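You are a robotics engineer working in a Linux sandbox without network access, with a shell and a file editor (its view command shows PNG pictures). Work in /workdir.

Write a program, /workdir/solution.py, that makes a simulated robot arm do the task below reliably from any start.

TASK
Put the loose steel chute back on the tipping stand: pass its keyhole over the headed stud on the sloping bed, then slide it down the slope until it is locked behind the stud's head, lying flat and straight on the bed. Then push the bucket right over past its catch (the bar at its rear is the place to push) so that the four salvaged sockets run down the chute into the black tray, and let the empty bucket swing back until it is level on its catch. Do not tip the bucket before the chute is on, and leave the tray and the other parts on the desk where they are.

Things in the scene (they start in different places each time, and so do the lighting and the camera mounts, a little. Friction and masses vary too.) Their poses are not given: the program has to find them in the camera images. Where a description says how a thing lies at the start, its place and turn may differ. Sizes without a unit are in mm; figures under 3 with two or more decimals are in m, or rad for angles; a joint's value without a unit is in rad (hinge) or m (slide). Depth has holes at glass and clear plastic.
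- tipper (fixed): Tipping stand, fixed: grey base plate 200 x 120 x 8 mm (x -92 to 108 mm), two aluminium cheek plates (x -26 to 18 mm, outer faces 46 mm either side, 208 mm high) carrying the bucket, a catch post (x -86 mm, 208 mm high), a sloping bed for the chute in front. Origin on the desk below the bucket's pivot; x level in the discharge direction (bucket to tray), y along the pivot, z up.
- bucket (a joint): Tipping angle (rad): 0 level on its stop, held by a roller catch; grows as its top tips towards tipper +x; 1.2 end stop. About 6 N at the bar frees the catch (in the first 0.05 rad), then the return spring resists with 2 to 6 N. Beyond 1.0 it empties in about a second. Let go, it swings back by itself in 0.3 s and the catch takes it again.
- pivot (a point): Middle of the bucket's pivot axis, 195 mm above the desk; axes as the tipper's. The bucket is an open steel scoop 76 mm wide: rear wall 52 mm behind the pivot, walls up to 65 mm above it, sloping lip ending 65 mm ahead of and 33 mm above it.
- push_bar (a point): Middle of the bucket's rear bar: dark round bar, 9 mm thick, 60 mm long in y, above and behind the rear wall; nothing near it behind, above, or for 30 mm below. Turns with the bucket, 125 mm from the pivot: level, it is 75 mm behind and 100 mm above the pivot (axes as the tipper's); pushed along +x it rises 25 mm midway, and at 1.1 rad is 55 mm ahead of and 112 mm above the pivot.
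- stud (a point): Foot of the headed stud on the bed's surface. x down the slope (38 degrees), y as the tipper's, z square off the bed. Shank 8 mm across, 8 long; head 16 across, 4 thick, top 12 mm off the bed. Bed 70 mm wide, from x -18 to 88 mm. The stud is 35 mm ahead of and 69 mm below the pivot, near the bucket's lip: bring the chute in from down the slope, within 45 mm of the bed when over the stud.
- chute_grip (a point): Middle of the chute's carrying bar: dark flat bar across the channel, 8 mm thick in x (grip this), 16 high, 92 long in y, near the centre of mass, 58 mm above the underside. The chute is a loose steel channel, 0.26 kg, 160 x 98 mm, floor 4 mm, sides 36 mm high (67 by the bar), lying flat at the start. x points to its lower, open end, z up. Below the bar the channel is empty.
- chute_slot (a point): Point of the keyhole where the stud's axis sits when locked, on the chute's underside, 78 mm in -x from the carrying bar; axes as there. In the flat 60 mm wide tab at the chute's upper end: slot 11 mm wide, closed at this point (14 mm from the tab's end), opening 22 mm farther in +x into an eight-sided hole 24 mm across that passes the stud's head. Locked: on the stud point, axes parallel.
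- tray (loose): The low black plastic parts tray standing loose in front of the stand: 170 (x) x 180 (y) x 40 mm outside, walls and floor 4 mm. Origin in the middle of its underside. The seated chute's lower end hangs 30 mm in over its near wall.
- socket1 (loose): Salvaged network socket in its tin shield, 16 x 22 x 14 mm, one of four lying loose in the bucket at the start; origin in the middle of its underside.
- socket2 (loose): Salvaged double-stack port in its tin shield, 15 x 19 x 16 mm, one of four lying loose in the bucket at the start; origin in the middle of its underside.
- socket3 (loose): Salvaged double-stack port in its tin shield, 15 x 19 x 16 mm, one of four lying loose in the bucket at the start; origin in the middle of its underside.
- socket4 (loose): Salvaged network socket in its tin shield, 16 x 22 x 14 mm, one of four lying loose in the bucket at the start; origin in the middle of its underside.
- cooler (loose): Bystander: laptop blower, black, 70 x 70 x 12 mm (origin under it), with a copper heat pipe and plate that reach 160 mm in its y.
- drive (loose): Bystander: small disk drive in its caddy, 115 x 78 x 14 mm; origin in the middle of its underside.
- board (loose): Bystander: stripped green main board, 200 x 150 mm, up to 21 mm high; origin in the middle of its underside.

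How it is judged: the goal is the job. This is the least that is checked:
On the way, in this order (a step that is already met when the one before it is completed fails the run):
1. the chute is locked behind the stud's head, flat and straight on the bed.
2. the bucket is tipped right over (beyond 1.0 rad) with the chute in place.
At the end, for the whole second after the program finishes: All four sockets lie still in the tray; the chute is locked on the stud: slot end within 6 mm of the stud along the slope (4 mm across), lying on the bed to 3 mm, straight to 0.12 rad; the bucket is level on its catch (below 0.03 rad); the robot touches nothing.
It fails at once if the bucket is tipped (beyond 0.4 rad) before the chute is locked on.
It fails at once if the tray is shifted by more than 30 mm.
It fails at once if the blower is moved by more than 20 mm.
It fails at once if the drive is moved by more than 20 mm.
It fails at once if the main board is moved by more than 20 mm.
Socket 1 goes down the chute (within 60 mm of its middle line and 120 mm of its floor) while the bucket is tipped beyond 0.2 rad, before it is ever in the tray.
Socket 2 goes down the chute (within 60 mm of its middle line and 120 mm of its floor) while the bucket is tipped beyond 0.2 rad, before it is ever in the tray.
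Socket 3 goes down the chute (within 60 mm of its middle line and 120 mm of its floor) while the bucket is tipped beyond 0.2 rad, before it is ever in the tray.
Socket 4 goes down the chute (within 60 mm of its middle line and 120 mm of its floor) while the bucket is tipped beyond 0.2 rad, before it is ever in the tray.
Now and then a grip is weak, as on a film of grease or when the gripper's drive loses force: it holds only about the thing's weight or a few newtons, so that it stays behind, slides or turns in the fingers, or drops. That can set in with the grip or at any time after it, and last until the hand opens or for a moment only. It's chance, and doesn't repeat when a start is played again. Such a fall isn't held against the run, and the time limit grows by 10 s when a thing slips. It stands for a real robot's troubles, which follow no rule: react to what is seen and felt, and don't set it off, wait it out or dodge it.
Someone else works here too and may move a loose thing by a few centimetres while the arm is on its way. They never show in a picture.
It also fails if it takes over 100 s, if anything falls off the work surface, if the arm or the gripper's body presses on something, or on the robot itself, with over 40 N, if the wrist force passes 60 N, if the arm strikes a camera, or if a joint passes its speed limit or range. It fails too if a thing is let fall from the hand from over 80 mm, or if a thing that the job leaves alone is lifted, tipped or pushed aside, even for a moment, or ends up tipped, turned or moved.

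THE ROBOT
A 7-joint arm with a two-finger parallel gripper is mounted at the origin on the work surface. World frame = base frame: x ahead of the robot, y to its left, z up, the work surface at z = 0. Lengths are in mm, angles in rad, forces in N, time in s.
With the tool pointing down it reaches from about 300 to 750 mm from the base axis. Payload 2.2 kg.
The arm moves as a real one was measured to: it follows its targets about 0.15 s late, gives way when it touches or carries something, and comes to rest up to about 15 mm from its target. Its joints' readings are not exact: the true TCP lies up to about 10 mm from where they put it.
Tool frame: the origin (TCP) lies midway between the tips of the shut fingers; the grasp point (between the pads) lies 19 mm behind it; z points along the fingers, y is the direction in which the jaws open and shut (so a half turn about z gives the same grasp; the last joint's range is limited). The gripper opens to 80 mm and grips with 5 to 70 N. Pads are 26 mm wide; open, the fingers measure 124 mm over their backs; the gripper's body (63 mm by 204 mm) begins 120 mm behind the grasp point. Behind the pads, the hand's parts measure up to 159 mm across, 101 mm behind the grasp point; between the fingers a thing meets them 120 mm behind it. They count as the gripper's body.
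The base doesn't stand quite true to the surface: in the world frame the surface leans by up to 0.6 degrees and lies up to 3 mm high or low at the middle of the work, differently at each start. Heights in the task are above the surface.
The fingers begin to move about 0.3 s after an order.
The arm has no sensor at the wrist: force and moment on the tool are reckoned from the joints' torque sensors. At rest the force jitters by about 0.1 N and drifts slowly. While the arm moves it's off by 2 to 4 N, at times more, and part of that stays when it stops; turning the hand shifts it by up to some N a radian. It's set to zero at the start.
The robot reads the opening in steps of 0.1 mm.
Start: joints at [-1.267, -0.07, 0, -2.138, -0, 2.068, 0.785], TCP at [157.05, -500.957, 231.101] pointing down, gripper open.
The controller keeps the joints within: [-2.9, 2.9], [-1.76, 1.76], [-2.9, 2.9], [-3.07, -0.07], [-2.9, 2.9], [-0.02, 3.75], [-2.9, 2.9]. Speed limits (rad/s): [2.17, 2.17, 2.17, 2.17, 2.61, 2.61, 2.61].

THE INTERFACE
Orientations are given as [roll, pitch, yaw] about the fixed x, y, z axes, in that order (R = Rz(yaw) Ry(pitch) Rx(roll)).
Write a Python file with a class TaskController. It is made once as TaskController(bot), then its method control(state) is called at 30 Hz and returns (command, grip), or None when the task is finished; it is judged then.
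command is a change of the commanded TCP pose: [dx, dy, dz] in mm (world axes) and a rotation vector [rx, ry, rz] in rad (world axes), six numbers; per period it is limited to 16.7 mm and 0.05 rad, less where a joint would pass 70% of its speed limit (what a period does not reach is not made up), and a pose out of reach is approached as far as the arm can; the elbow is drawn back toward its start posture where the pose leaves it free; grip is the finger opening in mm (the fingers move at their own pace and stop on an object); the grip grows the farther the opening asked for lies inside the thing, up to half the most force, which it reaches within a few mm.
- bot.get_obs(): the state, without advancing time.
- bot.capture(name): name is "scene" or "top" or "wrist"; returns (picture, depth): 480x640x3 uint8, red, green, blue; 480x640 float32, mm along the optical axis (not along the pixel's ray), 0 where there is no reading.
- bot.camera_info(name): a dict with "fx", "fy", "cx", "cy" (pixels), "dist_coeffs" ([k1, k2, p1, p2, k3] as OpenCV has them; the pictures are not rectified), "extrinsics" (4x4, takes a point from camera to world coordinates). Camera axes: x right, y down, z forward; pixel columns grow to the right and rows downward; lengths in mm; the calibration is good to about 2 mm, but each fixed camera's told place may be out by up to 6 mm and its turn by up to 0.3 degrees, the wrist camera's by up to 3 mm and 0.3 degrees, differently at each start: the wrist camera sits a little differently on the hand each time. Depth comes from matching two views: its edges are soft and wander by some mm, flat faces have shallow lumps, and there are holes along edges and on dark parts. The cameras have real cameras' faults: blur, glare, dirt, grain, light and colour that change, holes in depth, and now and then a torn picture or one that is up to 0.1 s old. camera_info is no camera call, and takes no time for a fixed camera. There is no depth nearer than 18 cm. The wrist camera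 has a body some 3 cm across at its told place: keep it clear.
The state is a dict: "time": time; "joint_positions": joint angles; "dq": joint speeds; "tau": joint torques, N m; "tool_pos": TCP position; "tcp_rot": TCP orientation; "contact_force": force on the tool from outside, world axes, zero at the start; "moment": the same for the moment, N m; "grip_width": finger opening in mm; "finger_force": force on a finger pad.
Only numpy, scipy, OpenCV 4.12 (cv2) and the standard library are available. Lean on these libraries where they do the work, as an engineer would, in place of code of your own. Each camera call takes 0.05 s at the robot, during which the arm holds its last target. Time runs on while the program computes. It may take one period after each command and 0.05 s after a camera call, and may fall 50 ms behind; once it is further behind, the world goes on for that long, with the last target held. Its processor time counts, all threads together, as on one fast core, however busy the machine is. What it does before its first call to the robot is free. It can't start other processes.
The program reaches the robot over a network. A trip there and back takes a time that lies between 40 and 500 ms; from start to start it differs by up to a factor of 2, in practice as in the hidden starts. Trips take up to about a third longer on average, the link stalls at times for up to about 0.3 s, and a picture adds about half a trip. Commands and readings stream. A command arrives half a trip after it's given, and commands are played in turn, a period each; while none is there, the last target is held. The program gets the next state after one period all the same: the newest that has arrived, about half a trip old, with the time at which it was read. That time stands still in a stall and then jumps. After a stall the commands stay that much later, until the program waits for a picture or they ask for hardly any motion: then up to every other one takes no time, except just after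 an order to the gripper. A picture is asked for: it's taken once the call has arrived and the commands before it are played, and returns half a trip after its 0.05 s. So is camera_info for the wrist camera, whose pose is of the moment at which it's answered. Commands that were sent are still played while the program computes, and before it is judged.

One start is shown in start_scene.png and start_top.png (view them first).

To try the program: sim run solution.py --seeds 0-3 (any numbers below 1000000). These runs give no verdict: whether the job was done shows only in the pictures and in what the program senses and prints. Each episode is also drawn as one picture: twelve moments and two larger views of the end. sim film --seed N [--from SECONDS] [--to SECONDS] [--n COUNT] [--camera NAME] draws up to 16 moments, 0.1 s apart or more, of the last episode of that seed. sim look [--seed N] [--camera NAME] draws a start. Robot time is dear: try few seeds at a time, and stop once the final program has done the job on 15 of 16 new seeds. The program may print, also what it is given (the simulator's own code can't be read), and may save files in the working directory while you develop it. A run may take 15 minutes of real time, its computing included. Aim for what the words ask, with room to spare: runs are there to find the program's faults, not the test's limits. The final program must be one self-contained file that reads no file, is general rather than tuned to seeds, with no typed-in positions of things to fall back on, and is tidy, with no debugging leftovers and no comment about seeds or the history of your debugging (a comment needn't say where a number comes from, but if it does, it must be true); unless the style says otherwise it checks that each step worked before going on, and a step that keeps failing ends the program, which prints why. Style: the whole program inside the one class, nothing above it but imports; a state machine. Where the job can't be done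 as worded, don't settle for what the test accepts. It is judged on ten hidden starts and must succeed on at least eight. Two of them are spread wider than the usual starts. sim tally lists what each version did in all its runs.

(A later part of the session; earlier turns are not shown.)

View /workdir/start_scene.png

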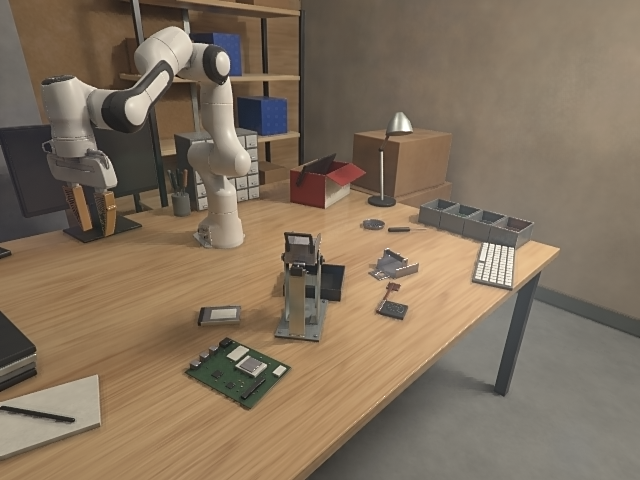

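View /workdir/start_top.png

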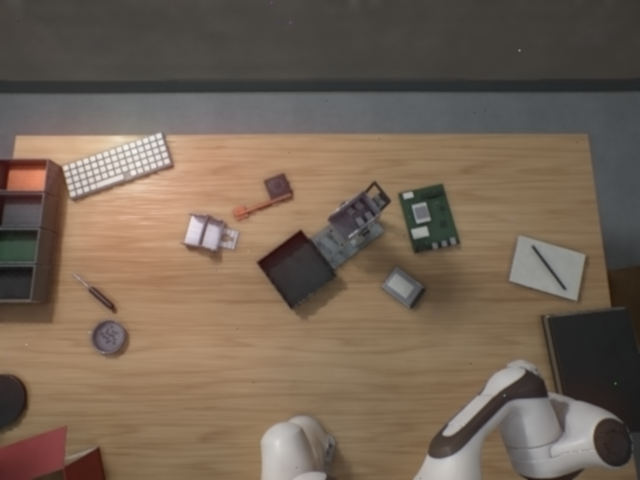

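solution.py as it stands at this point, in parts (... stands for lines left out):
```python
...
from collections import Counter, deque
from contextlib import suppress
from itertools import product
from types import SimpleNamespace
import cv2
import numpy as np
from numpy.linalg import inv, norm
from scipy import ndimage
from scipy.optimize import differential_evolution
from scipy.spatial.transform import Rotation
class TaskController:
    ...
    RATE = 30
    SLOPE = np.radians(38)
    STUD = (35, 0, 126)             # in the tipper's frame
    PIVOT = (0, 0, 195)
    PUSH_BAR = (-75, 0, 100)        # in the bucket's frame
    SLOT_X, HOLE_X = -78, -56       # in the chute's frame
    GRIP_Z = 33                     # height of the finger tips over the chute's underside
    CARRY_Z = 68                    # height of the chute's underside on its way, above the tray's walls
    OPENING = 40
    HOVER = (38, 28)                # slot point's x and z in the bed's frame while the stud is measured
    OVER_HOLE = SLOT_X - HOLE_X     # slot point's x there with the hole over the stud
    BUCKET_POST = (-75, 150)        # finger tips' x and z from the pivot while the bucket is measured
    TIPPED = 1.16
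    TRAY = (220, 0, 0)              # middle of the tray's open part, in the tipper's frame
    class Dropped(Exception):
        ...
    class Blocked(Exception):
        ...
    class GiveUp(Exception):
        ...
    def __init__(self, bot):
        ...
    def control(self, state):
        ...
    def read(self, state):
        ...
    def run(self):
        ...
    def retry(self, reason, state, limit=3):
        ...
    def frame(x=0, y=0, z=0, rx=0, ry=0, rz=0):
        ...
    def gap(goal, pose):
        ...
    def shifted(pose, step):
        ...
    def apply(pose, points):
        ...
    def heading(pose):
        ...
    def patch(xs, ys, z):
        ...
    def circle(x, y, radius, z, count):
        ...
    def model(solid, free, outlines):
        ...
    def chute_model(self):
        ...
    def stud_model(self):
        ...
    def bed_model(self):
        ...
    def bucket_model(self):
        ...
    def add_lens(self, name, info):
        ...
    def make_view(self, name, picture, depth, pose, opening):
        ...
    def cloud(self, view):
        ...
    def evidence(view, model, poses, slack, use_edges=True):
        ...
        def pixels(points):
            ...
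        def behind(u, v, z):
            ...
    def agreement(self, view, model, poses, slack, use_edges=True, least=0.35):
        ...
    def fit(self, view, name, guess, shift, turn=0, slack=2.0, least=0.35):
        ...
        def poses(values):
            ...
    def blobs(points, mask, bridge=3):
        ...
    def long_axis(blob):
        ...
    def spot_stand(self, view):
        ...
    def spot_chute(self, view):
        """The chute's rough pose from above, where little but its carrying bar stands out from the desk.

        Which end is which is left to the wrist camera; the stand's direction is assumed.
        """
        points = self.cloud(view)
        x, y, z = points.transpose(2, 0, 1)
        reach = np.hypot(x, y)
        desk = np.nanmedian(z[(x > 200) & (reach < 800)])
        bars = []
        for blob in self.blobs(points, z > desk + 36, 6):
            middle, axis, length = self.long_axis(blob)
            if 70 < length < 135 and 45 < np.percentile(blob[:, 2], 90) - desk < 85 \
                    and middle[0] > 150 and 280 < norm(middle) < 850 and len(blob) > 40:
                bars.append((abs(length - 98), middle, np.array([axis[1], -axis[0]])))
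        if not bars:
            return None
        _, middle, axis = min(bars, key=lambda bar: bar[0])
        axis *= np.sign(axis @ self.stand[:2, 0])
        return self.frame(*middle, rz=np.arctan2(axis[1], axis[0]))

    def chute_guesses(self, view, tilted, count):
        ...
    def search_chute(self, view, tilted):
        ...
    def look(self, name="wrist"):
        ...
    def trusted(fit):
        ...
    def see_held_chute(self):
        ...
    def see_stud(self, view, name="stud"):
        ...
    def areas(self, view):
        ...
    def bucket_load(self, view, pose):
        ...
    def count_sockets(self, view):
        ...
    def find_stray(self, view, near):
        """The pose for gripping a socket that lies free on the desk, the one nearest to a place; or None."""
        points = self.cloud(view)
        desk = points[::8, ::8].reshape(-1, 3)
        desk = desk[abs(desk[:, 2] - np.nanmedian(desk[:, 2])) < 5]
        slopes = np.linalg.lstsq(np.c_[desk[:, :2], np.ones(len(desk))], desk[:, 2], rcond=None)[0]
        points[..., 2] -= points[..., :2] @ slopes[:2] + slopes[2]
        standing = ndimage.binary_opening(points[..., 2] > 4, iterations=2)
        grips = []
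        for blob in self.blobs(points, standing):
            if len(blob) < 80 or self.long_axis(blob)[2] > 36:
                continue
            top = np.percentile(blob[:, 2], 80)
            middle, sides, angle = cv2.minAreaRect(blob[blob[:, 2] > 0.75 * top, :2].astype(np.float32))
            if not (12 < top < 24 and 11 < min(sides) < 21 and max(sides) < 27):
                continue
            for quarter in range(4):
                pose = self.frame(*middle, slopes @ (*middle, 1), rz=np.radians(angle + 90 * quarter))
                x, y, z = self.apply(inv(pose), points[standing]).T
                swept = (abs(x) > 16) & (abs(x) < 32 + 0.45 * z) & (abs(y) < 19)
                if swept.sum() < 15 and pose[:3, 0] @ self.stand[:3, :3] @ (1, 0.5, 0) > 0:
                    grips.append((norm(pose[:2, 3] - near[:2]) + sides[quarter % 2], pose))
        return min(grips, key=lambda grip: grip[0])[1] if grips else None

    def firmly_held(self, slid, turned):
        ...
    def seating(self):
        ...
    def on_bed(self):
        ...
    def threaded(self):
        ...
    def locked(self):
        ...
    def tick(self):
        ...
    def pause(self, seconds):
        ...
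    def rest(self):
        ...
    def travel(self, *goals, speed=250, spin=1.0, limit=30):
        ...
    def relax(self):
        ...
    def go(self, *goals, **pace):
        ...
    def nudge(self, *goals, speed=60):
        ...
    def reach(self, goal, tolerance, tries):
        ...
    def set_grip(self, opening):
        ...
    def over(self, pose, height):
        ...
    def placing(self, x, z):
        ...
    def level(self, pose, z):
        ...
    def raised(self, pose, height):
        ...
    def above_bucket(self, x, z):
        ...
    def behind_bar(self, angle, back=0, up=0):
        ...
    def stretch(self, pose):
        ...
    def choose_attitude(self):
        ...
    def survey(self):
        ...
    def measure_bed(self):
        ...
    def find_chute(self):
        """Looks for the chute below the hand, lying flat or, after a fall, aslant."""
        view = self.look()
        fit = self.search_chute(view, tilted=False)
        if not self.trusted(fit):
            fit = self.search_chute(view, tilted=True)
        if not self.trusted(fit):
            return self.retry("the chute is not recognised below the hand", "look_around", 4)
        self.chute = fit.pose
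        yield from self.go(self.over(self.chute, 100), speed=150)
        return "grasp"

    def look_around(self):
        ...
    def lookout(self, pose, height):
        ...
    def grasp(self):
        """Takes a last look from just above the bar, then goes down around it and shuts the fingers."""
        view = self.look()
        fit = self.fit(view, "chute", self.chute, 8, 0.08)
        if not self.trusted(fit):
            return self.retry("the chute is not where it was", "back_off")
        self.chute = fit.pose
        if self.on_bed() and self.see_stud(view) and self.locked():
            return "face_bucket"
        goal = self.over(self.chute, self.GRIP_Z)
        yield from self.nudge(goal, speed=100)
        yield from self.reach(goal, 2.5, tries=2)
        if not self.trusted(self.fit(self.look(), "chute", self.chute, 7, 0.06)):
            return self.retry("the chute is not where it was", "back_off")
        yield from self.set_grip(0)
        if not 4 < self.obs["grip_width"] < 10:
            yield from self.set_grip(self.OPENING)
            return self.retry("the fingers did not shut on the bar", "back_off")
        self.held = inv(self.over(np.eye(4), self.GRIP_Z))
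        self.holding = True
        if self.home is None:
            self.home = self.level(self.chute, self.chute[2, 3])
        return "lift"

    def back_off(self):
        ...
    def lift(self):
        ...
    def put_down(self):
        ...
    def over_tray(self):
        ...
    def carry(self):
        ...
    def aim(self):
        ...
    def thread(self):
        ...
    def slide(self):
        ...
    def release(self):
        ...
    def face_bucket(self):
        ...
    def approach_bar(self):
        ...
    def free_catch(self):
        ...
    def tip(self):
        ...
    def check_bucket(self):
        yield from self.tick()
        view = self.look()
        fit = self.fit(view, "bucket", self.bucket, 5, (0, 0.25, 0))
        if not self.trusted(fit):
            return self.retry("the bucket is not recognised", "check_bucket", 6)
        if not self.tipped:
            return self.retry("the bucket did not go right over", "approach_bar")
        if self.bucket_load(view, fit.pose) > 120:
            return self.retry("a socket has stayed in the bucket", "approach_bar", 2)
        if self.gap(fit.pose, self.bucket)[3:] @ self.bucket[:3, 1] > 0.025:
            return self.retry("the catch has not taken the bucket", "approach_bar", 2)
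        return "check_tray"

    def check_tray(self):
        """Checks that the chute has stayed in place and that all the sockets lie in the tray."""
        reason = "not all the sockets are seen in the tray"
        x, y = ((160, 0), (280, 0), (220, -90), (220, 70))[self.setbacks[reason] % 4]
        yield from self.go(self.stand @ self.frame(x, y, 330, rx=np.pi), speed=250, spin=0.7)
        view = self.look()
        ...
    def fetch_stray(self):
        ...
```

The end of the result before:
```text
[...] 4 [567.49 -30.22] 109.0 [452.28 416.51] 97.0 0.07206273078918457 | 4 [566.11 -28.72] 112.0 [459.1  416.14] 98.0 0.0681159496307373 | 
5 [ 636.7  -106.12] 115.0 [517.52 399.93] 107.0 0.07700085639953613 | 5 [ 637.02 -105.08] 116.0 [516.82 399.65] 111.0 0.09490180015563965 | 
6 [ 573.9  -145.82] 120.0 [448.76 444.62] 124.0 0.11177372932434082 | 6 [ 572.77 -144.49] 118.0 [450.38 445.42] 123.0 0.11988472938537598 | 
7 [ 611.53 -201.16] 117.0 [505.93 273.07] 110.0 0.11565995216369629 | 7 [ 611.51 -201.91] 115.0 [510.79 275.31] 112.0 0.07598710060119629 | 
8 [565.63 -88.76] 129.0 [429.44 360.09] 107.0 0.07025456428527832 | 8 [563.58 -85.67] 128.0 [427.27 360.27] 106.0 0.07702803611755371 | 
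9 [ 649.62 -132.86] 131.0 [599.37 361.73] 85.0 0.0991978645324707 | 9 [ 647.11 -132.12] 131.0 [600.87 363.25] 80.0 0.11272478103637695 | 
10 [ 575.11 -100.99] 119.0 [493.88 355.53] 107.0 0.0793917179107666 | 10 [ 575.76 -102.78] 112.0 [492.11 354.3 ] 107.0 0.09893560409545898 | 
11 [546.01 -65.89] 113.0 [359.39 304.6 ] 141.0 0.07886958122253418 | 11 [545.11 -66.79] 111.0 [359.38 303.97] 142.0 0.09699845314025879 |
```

```bash
cd /workdir; python3 - <<'E'
s=open('solution.py').read()
def rep(a,b):
    global s
    assert a in s,a
    s=s.replace(a,b)
rep("        for blob in self.blobs(points, z > desk + 36, 6):","        for blob in self.blobs(points, z > desk + 36) + self.blobs(points, z > desk + 36, 6):")
rep('''            if not (12 < top < 24 and 11 < min(sides) < 21 and max(sides) < 27):
''','''            x, y, _ = self.apply(inv(self.stand), (*middle, 0)) - self.TRAY
            in_tray = -105 < x < 70 and abs(y) < 90
            if in_tray or not (12 < top < 24 and 11 < min(sides) < 21 and max(sides) < 27):
''')
rep('''            self.chute = fit.pose
            self.stand = self.level(fit.pose @ self.frame(self.SLOT_X), 0) @ self.frame(-self.STUD[0])
''','''            self.stand = self.frame(*(fit.pose - self.chute)[:3, 3]) @ self.stand
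            self.chute = fit.pose
''')
open('solution.py','w').write(s)
E
cat > inj_stray.py <<'E'
_C=TaskController
class TaskController(_C):
    did=False
    def check_tray(s):
        r=yield from super().check_tray()
        if r=='done' and not s.did:
            s.did=True;s.TRAY=(420,20,0);s.stray=s.find_stray(s.view,s.apply(s.stand,(220,0,0)))
            if s.stray is None: print('no free socket');return r
            s.TRAY=(400,20,0)
            yield from s.fetch_stray();s.TRAY=_C.TRAY;s.p('PLANTED');return 'check_tray'
        return r
E
cat solution.py dbg.py inj_stray.py > ex.py; sim run ex.py --seeds 7-8; for r in 14 15; do sed -n '/== slide/,/== release/p;/catch peak/,$p' d/r0$r.txt | cut -c1-130; done
```

```text
seed 7: ran (58.76 s, 1.29 s of it while the program computed)
  peaks (forces smoothed over 0.04 s; joint_speed as a share of its limit): {'wrist_N': 27.96, 'joint_speed': 0.62}
  printed:
    32.3 s: the chute did not slide home; going to 'lift'.
    no free socket
    Done: the chute is locked on, the bucket is empty and level.
    /workdir/d/r015 end 56.9
seed 8: ran (47.19 s, 0.95 s of it while the program computed)
  peaks (forces smoothed over 0.04 s; joint_speed as a share of its limit): {'wrist_N': 12.78, 'joint_speed': 0.45}; upsets: ['chute was moved 16 mm at 8.5 s']
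  printed:
    32.3 s: the chute did not slide home; going to 'lift'.
    37.4 s: the chute did not slide home; going to 'lift'.
    42.6 s: the chute did not slide home; going to 'lift'.
    45.0 s: the chute did not slide home; going to 'lift'.
    Stopped in state 'slide': the chute did not slide home, 5 times.
    /workdir/d/r014 end 45.8
seed 7 drawn, picture: /workdir/pics/film_29_7.png
seed 8 drawn, picture: /workdir/pics/film_29_8.png
2 run
26.5 == slide
27.5  rest 0.4 err(tool) [ 0.2  3.8 -0.7] [-0.8  6.4  2.1] F [ 5.2  0.1 -4.4] w 5.0 ff 35.0 q [ 0.2 -0.1  0.1 -2.6 -1.2  2.5  1.4]
27.5    seating [-16.9  -0.3   0.3] [-6.5  0.8 -1.9]
28.3  rest 0.3 err(tool) [ 2.3  1.1 -0.8] [3.1 8.5 3.4] F [ 3.9  1.3 -5.8] w 5.0 ff 35.0 q [ 0.2 -0.1  0.1 -2.6 -1.2  2.5  1.4]
28.3    seating [-9.9 -2.4  0.1] [-8.6 -3.1 -3.1]
28.8  rest 0.3 err(tool) [ 2.3 -3.9 -0.9] [3.1 8.4 3.5] F [ 4.1  1.  -6. ] w 5.0 ff 35.0 q [ 0.2 -0.1  0.1 -2.6 -1.2  2.5  1.4]
28.8    seating [-10.   -2.3   0. ] [-8.6 -3.1 -3.2]
29.4  rest 0.3 err(tool) [ 2.2 -3.6 -0.8] [3.  8.1 4.2] F [ 4.  -1.  -7.7] w 5.0 ff 35.0 q [ 0.2 -0.1  0.1 -2.6 -1.2  2.5  1.4]
29.4    seating [-10.3  -2.2  -0.1] [-8.3 -3.  -4. ]
29.9  rest 0.3 err(tool) [ 2.1 -3.4 -0.7] [3.  8.  4.6] F [ 4.  -3.  -9.6] w 5.0 ff 35.0 q [ 0.2 -0.1  0.1 -2.6 -1.2  2.5  1.4]
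29.9    seating [-10.4  -2.1  -0.2] [-8.1 -3.  -4.3]
30.4  rest 0.3 err(tool) [ 2.1 -3.  -0.6] [2.8 7.9 5.4] F [  4.1  -4.3 -11.4] w 5.0 ff 35.0 q [ 0.2 -0.1  0.1 -2.6 -1.2  2.5  1.4]
30.4    seating [-10.9  -2.   -0.2] [-8.  -2.8 -5.1]
31.1  rest 0.4 err(tool) [ 2.9 -0.6 -0.5] [1.4 8.5 5.6] F [  4.7  -5.2 -11.5] w 5.0 ff 35.0 q [ 0.2 -0.1  0.1 -2.6 -1.2  2.5  1.4]
31.1    seating [-13.3  -2.8  -0.2] [-8.6 -1.4 -5.3]
31.5  rest 0.3 err(tool) [ 2.8 -0.6 -0.4] [1.4 8.2 1.4] F [  5.7  -5.5 -11.7] w 5.0 ff 35.0 q [ 0.2 -0.1  0.1 -2.6 -1.2  2.5  1.4]
31.7 look 9
31.7    fit chute [0.2 0.5 0.1] [  5.2   0.5 -14.6] [97 95 67]
31.7    fit stud [ 0.1  0.4 -0.6] [ 0. -0. -0.] [ 97 100  44]
31.7    seating [-13.3  -1.8   0.5] [ -3.   -0.9 -15.1]
32.3  rest 0.3 err(tool) [ 0.5 -0.7 -0.4] [ 0.1  1.1 -1.6] F [ 6.4 -0.9 -1.1] w 5.0 ff 35.0 q [ 0.2 -0.1  0.1 -2.6 -1.2  2.5  1.4]
32.3 RETRY the chute did not slide home
32.3    seating [-12.6  -2.5   0.9] [ -3.9  -1.1 -13.4]
32.3    seating [-12.6  -2.5   0.9] [ -3.9  -1.1 -13.4]
32.8  rest 0.3 err(tool) [ 3.2 -1.2 -1.5] [ 1.1  3.3 13.7] F [ 7.3 -0.7 -2.6] w 5.0 ff 35.0 q [ 0.2 -0.1  0.1 -2.6 -1.2  2.5  1.4]
32.8    seating [-12.6  -2.3   0.8] [ -3.7  -1.2 -13.6]
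33.3  rest 0.3 err(tool) [ 3.  -1.3 -1.3] [ 1.2  3.  10.9] F [ 7.8 -0.8 -5.6] w 5.0 ff 35.0 q [ 0.2 -0.1  0.1 -2.6 -1.2  2.5  1.4]
33.3    seating [-12.6  -2.3   0.7] [ -3.3  -1.3 -10.8]
33.9  rest 0.3 err(tool) [ 2.6 -1.2 -1.2] [1.3 2.4 1.5] F [ 8.4 -0.7 -7.6] w 5.0 ff 35.0 q [ 0.2 -0.1  0.1 -2.6 -1.2  2.5  1.4]
33.9    seating [-12.6  -2.5   0.6] [-2.4 -1.4 -1.5]
34.5  rest 0.4 err(tool) [ 1.4 -1.1 -1.2] [ 0.5  2.  -3.8] F [ 9.4 -1.3 -9.1] w 5.0 ff 35.0 q [ 0.2 -0.1  0.1 -2.6 -1.2  2.5  1.4]
34.5    seating [-12.8  -1.8   0.6] [-1.9 -0.5  3.9]
34.9  rest 0.3 err(tool) [ 1.1 -1.  -1.1] [ 0.4  1.8 -3.8] F [  9.9  -1.8 -10.2] w 5.0 ff 35.0 q [ 0.2 -0.1  0.1 -2.6 -1.2  2.5  1
34.9    seating [-12.9  -1.5   0.6] [-1.6 -0.4  3.9]
35.4  rest 0.3 err(tool) [ 0.8 -0.9 -1.1] [ 0.3  1.5 -3.5] F [  9.9  -2.2 -11.4] w 5.0 ff 35.0 q [ 0.2 -0.1  0.1 -2.6 -1.2  2.5  1
35.4    seating [-13.1  -1.1   0.5] [-1.4 -0.3  3.5]
36.2  rest 0.3 err(tool) [ 0.3  7.9 -0.8] [ -3.9   4.4 -13.5] F [ 10.8   1.1 -13.5] w 5.0 ff 35.0 q [ 0.2 -0.1  0.1 -2.6 -1.2  2.5
36.2    seating [-13.1  -1.6   0.8] [-4.   3.9 13.6]
36.6  rest 0.3 err(tool) [ 0.4 -1.  -1. ] [ -4.1   4.5 -13.7] F [ 10.6   0.8 -13.3] w 5.0 ff 35.0 q [ 0.2 -0.1  0.1 -2.6 -1.2  2.5
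36.9 look 10
36.9    fit chute [ 0.1 -0.4  0. ] [-4.2 -4.5  1.7] [95 94 66]
36.9    fit stud [1.  1.4 0. ] [ 0. -0. -0.] [ 95 100  43]
36.9    seating [-14.1  -3.6   0.4] [-8.3 -0.5 15.6]
37.4  rest 0.3 err(tool) [ 0.5 -0.3 -0.4] [-0.1  1.2 -0.9] F [ 6.4  0.3 -3.8] w 5.0 ff 35.0 q [ 0.2 -0.1  0.1 -2.6 -1.2  2.5  1.4]
37.4 RETRY the chute did not slide home
37.4    seating [-13.7  -4.2   0.9] [-9.5 -0.5 16.6]
37.4    seating [-13.7  -4.2   0.9] [-9.5 -0.5 16.6]
37.9  rest 0.3 err(tool) [ 2.6 -0.2 -1.4] [  0.3  10.1 -16.2] F [ 6.2  0.2 -3.7] w 5.0 ff 35.0 q [ 0.2 -0.1  0.1 -2.6 -1.2  2.5  1
37.9    seating [-13.7  -4.2   0.9] [-9.5 -0.5 16.6]
38.4  rest 0.3 err(tool) [ 2.5 -0.2 -1.4] [ 0.4 10.  -8.3] F [ 6.9  0.4 -4.2] w 5.0 ff 35.0 q [ 0.2 -0.1  0.1 -2.6 -1.2  2.5  1.4]
38.4    seating [-13.7  -3.6   0.8] [-9.6 -0.6  8.7]
38.9  rest 0.3 err(tool) [ 2.2 -0.5 -1.4] [ 2.2  8.7 -0.5] F [ 7.5  0.9 -5.9] w 5.0 ff 35.0 q [ 0.2 -0.1  0.1 -2.6 -1.2  2.5  1.4]
38.9    seating [-13.4  -2.6   0.6] [-8.6 -2.3  0.8]
39.4  rest 0.3 err(tool) [ 2.  -0.6 -1.3] [3.1 7.9 1.7] F [ 8.2  1.1 -7.3] w 5.0 ff 35.0 q [ 0.2 -0.1  0.  -2.6 -1.2  2.5  1.4]
39.4    seating [-13.2  -2.2   0.5] [-7.9 -3.2 -1.4]
40.0  rest 0.4 err(tool) [ 1.8 -0.6 -1.3] [3.3 7.2 2.3] F [ 8.9  0.5 -8. ] w 5.0 ff 35.0 q [ 0.2 -0.1  0.  -2.6 -1.2  2.5  1.4]
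40.0    seating [-13.2  -1.9   0.4] [-7.2 -3.4 -2.1]
40.5  rest 0.3 err(tool) [ 1.6 -0.5 -1.2] [3.3 6.3 2.9] F [ 9.5 -0.3 -9.1] w 5.0 ff 35.0 q [ 0.2 -0.1  0.  -2.6 -1.2  2.5  1.4]
40.5    seating [-13.3  -1.6   0.4] [-6.4 -3.3 -2.7]
41.0  rest 0.3 err(tool) [ 1.2 -0.5 -1.1] [1.9 4.6 2. ] F [10.2 -0.3 -9.9] w 5.0 ff 35.0 q [ 0.2 -0.1  0.  -2.6 -1.2  2.5  1.4]
41.0    seating [-13.4  -1.2   0.4] [-4.7 -2.  -1.8]
41.8  rest 0.3 err(tool) [-1.1  6.  -0.9] [-7.7 -7.4  0.1] F [  9.    1.5 -11.4] w 5.0 ff 35.0 q [ 0.2 -0.1  0.  -2.6 -1.2  2.5  1
42.0 look 11
42.0    fit chute [ 0.3 -0.1  0.1] [-0.3 -3.8  8.8] [96 90 67]
42.0    fit stud [-0.1 -0.2  0.1] [ 0. -0. -0.] [ 97 100  43]
42.0    seating [-11.4   0.7   1. ] [7.  4.  8.5]
42.6  rest 0.3 err(tool) [ 0.5 -0.4 -0.4] [-0.1  1.1 -1. ] F [ 5.9 -0.1 -3.8] w 5.0 ff 35.0 q [ 0.2 -0.1  0.  -2.6 -1.2  2.5  1.4]
42.6 RETRY the chute did not slide home
42.6    seating [-11.    0.1   1.3] [6.  4.  9.5]
42.6    seating [-11.    0.1   1.3] [6.  4.  9.5]
43.4  rest 0.4 err(tool) [-1.8  1.7 -1.5] [ -0.3  -6.2 -13.8] F [ 6.3  0.8 -2.7] w 5.0 ff 35.0 q [ 0.2 -0.1  0.  -2.6 -1.2  2.5  1
43.4    seating [-4.7  1.   1.1] [ 6.8  0.3 13.5]
44.2  rest 0.3 err(tool) [-1.   1.7 -1.5] [ 0.2 -2.8  2.5] F [ 4.7  2.5 -7.9] w 5.0 ff 35.0 q [ 0.2 -0.1  0.  -2.6 -1.2  2.5  1.4]
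44.2    seating [2.4 1.3 1.1] [ 2.7 -0.1 -2.6]
44.5 look 12
44.5    fit chute [-2.2 -0.1 -0.1] [-6.3 35.3  5.9] [95 96 63]
44.5    fit stud [ 0.6 -0.1  0.3] [ 0. -0. -0.] [ 94 100  51]
44.5    seating [-0.3  0.8  3.5] [-3.5 35.1  3.2]
45.0  rest 0.3 err(tool) [ 0.  0. -0.] [-0.1  0.1  0.1] F [ 4.6  2.2 -7.1] w 5.0 ff 35.0 q [ 0.2 -0.1  0.  -2.6 -1.2  2.5  1.4]
45.0 RETRY the chute did not slide home
45.0    seating [-0.4  0.8  3.5] [-3.6 35.2  3.1]
45.0    seating [-0.4  0.8  3.5] [-3.6 35.2  3.1]
45.2 look 13
45.2    fit chute [-0.   0.4  0. ] [ 6.   0.6 -1.6] [93 93 63]
45.2    fit stud [ 0.  -0.   0.2] [ 0. -0. -0.] [ 97 100  51]
45.2    seating [-0.4  1.3  3.4] [ 2.4 35.8  1.5]
45.8  rest 0.3 err(tool) [ 0.  0. -0.] [-0.  0.  0.] F [ 4.6  2.2 -7.1] w 5.0 ff 35.0 q [ 0.2 -0.1  0.  -2.6 -1.2  2.5  1.4]
45.8 RETRY the chute did not slide home
26.6 == slide
27.6  rest 0.4 err(tool) [ 1.   1.6 -0.6] [ 1.2  7.  -2.2] F [-3.5 -3.  -1.5] w 5.8 ff 35.0 q [ 0.1  0.1 -0.1 -2.3 -1.1  2.5  1.3]
27.6    seating [-13.8  -1.4   0.1] [-7.  -1.1  2.2]
28.2  rest 0.4 err(tool) [ 1.1 -0.1 -0.6] [ 1.2  7.  -1.6] F [-3.8 -2.7 -1.9] w 5.8 ff 35.0 q [ 0.1  0.1 -0.1 -2.3 -1.1  2.5  1.3]
28.2    seating [-13.8  -1.4   0. ] [-7.  -1.1  1.6]
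28.8  rest 0.4 err(tool) [ 1.3 -0.2 -0.4] [ 1.1  6.9 -1.3] F [-3.9 -3.3 -3.2] w 5.8 ff 35.0 q [ 0.1  0.1 -0.1 -2.3 -1.1  2.5  1.3]
28.8    seating [-13.8  -1.6  -0.2] [-6.9 -1.1  1.3]
29.3  rest 0.4 err(tool) [ 1.3 -0.2 -0.4] [ 1.2  6.8 -1.3] F [-3.8 -3.3 -3.4] w 5.8 ff 35.0 q [ 0.1  0.1 -0.1 -2.3 -1.1  2.5  1.3]
29.3    seating [-13.8  -1.6  -0.2] [-6.8 -1.1  1.3]
29.9  rest 0.4 err(tool) [ 1.3 -0.2 -0.4] [ 1.1  6.9 -1.3] F [-4.1 -3.1 -4. ] w 5.8 ff 35.0 q [ 0.1  0.1 -0.1 -2.3 -1.1  2.5  1.3]
29.9    seating [-13.8  -1.6  -0.2] [-6.9 -1.1  1.3]
30.4  rest 0.3 err(tool) [ 1.2 -0.2 -0.4] [ 1.   6.6 -1.3] F [-4.2 -3.1 -4.5] w 5.8 ff 35.0 q [ 0.1  0.1 -0.1 -2.3 -1.1  2.5  1.3]
30.4    seating [-13.8  -1.6  -0.2] [-6.6 -0.9  1.3]
30.9  rest 0.3 err(tool) [ 1.2 -0.1 -0.4] [-1.2  4.2 -1.5] F [-4.  -3.5 -4.8] w 5.8 ff 35.0 q [ 0.1  0.1 -0.1 -2.3 -1.1  2.5  1.3]
30.9    seating [-13.9  -1.5  -0. ] [-4.2  1.2  1.5]
31.4  rest 0.3 err(tool) [ 1.1 -0.1 -0.4] [-1.4  3.2 -0.9] F [-3.7 -3.6 -5.1] w 5.8 ff 35.0 q [ 0.1  0.1 -0.1 -2.3 -1.1  2.5  1.3]
31.7 look 9
31.7    fit chute [-0.   0.7 -0.1] [11.5 -0.2 -0. ] [94 95 61]
31.7    fit stud [ 0.2 -0.  -0.1] [ 0. -0. -0.] [ 98 100  41]
31.7    seating [-14.2  -0.6   0. ] [8.5 1.3 0.7]
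32.3  rest 0.4 err(tool) [ 0.1 -0.1 -0.1] [ 0.   0.1 -0.3] F [-3.3 -2.7 -2.4] w 5.8 ff 35.0 q [ 0.1  0.1 -0.1 -2.3 -1.1  2.5  1.3]
32.3 RETRY the chute did not slide home
32.3    seating [-14.1  -0.7   0.1] [8.3 1.3 1. ]
32.3    seating [-14.1  -0.7   0.1] [8.3 1.3 1. ]
33.2  rest 0.4 err(tool) [-1.7  0.1 -0.5] [  3.6 -11.2 -12.6] F [-2.  -3.1 -0.9] w 5.8 ff 35.0 q [ 0.1  0.1 -0.1 -2.3 -1.1  2.5  1
33.2    seating [-6.1  1.1 -0.3] [11.3 -3.6 12.6]
34.1  rest 0.3 err(tool) [-2.2  2.5 -0.6] [-4.  -5.5 -0.7] F [-3.3 -0.9 -3. ] w 5.8 ff 35.0 q [ 0.1  0.1 -0.1 -2.4 -1.1  2.5  1.3]
34.1    seating [1.3 2.4 0.4] [5.5 4.  0.7]
34.4 look 10
34.4    fit chute [-0.1  0.3  0.1] [ 4.   4.1 -4.6] [ 93 100  62]
34.4    fit stud [1.5 1.2 0.2] [ 0. -0. -0.] [ 97 100  43]
34.4    seating [-0.2  1.8  0.7] [ 9.5  8.1 -4.1]
34.4 == release
47.5    catch peak 29.533372537409324 lean -0.4 0.3
47.5 == tip
49.9  rest 0.4 err(tool) [-6.2  5.2 -1.5] [ 4.7 21.8  5.5] F [-6.4 -0.6 -1.1] w 0.5 ff 2.3 q [-0.5  0.   0.2 -2.   0.4  2.2 -1.8]
50.9  rest 0.7 err(tool) [-1.4  1.4  0.6] [-2.8 -3.5  1.9] F [-5.2 -1.3 -1.1] w 0.5 ff 2.5 q [-0.5 -0.   0.1 -2.   0.4  2.3 -1.8]
54.5  rest 0.9 err(tool) [-2.1 -1.3  2. ] [  2.5 -14.6  15.2] F [-0.6 -4.4 -0.7] w 0.5 ff 0.0 q [-0.5  0.2 -0.  -1.5  0.3  2.  -1.
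54.5 == check_bucket
54.8 look 14
54.8    fit bucket [-1.2 -0.1 -0.1] [-0.   8.5  0. ] [ 86 100  65]
54.8    load 21.24260812671057
54.8 == check_tray
56.9  rest 0.6 err(tool) [-0.4  8.   1.3] [-16.4  15.5 -20. ] F [ 0.  -3.8 -0. ] w 0.5 ff 0.0 q [-0.3 -0.1  0.2 -1.9  0.1  1.8 -1.
57.2 look 15
57.2    fit chute [-13.7   2.5  -7.3] [ 0.5 22.2 -8.1] [ 66 100  79]
57.2    sockets 4 [349.3 591.3 265.9]
57.2 == done
```

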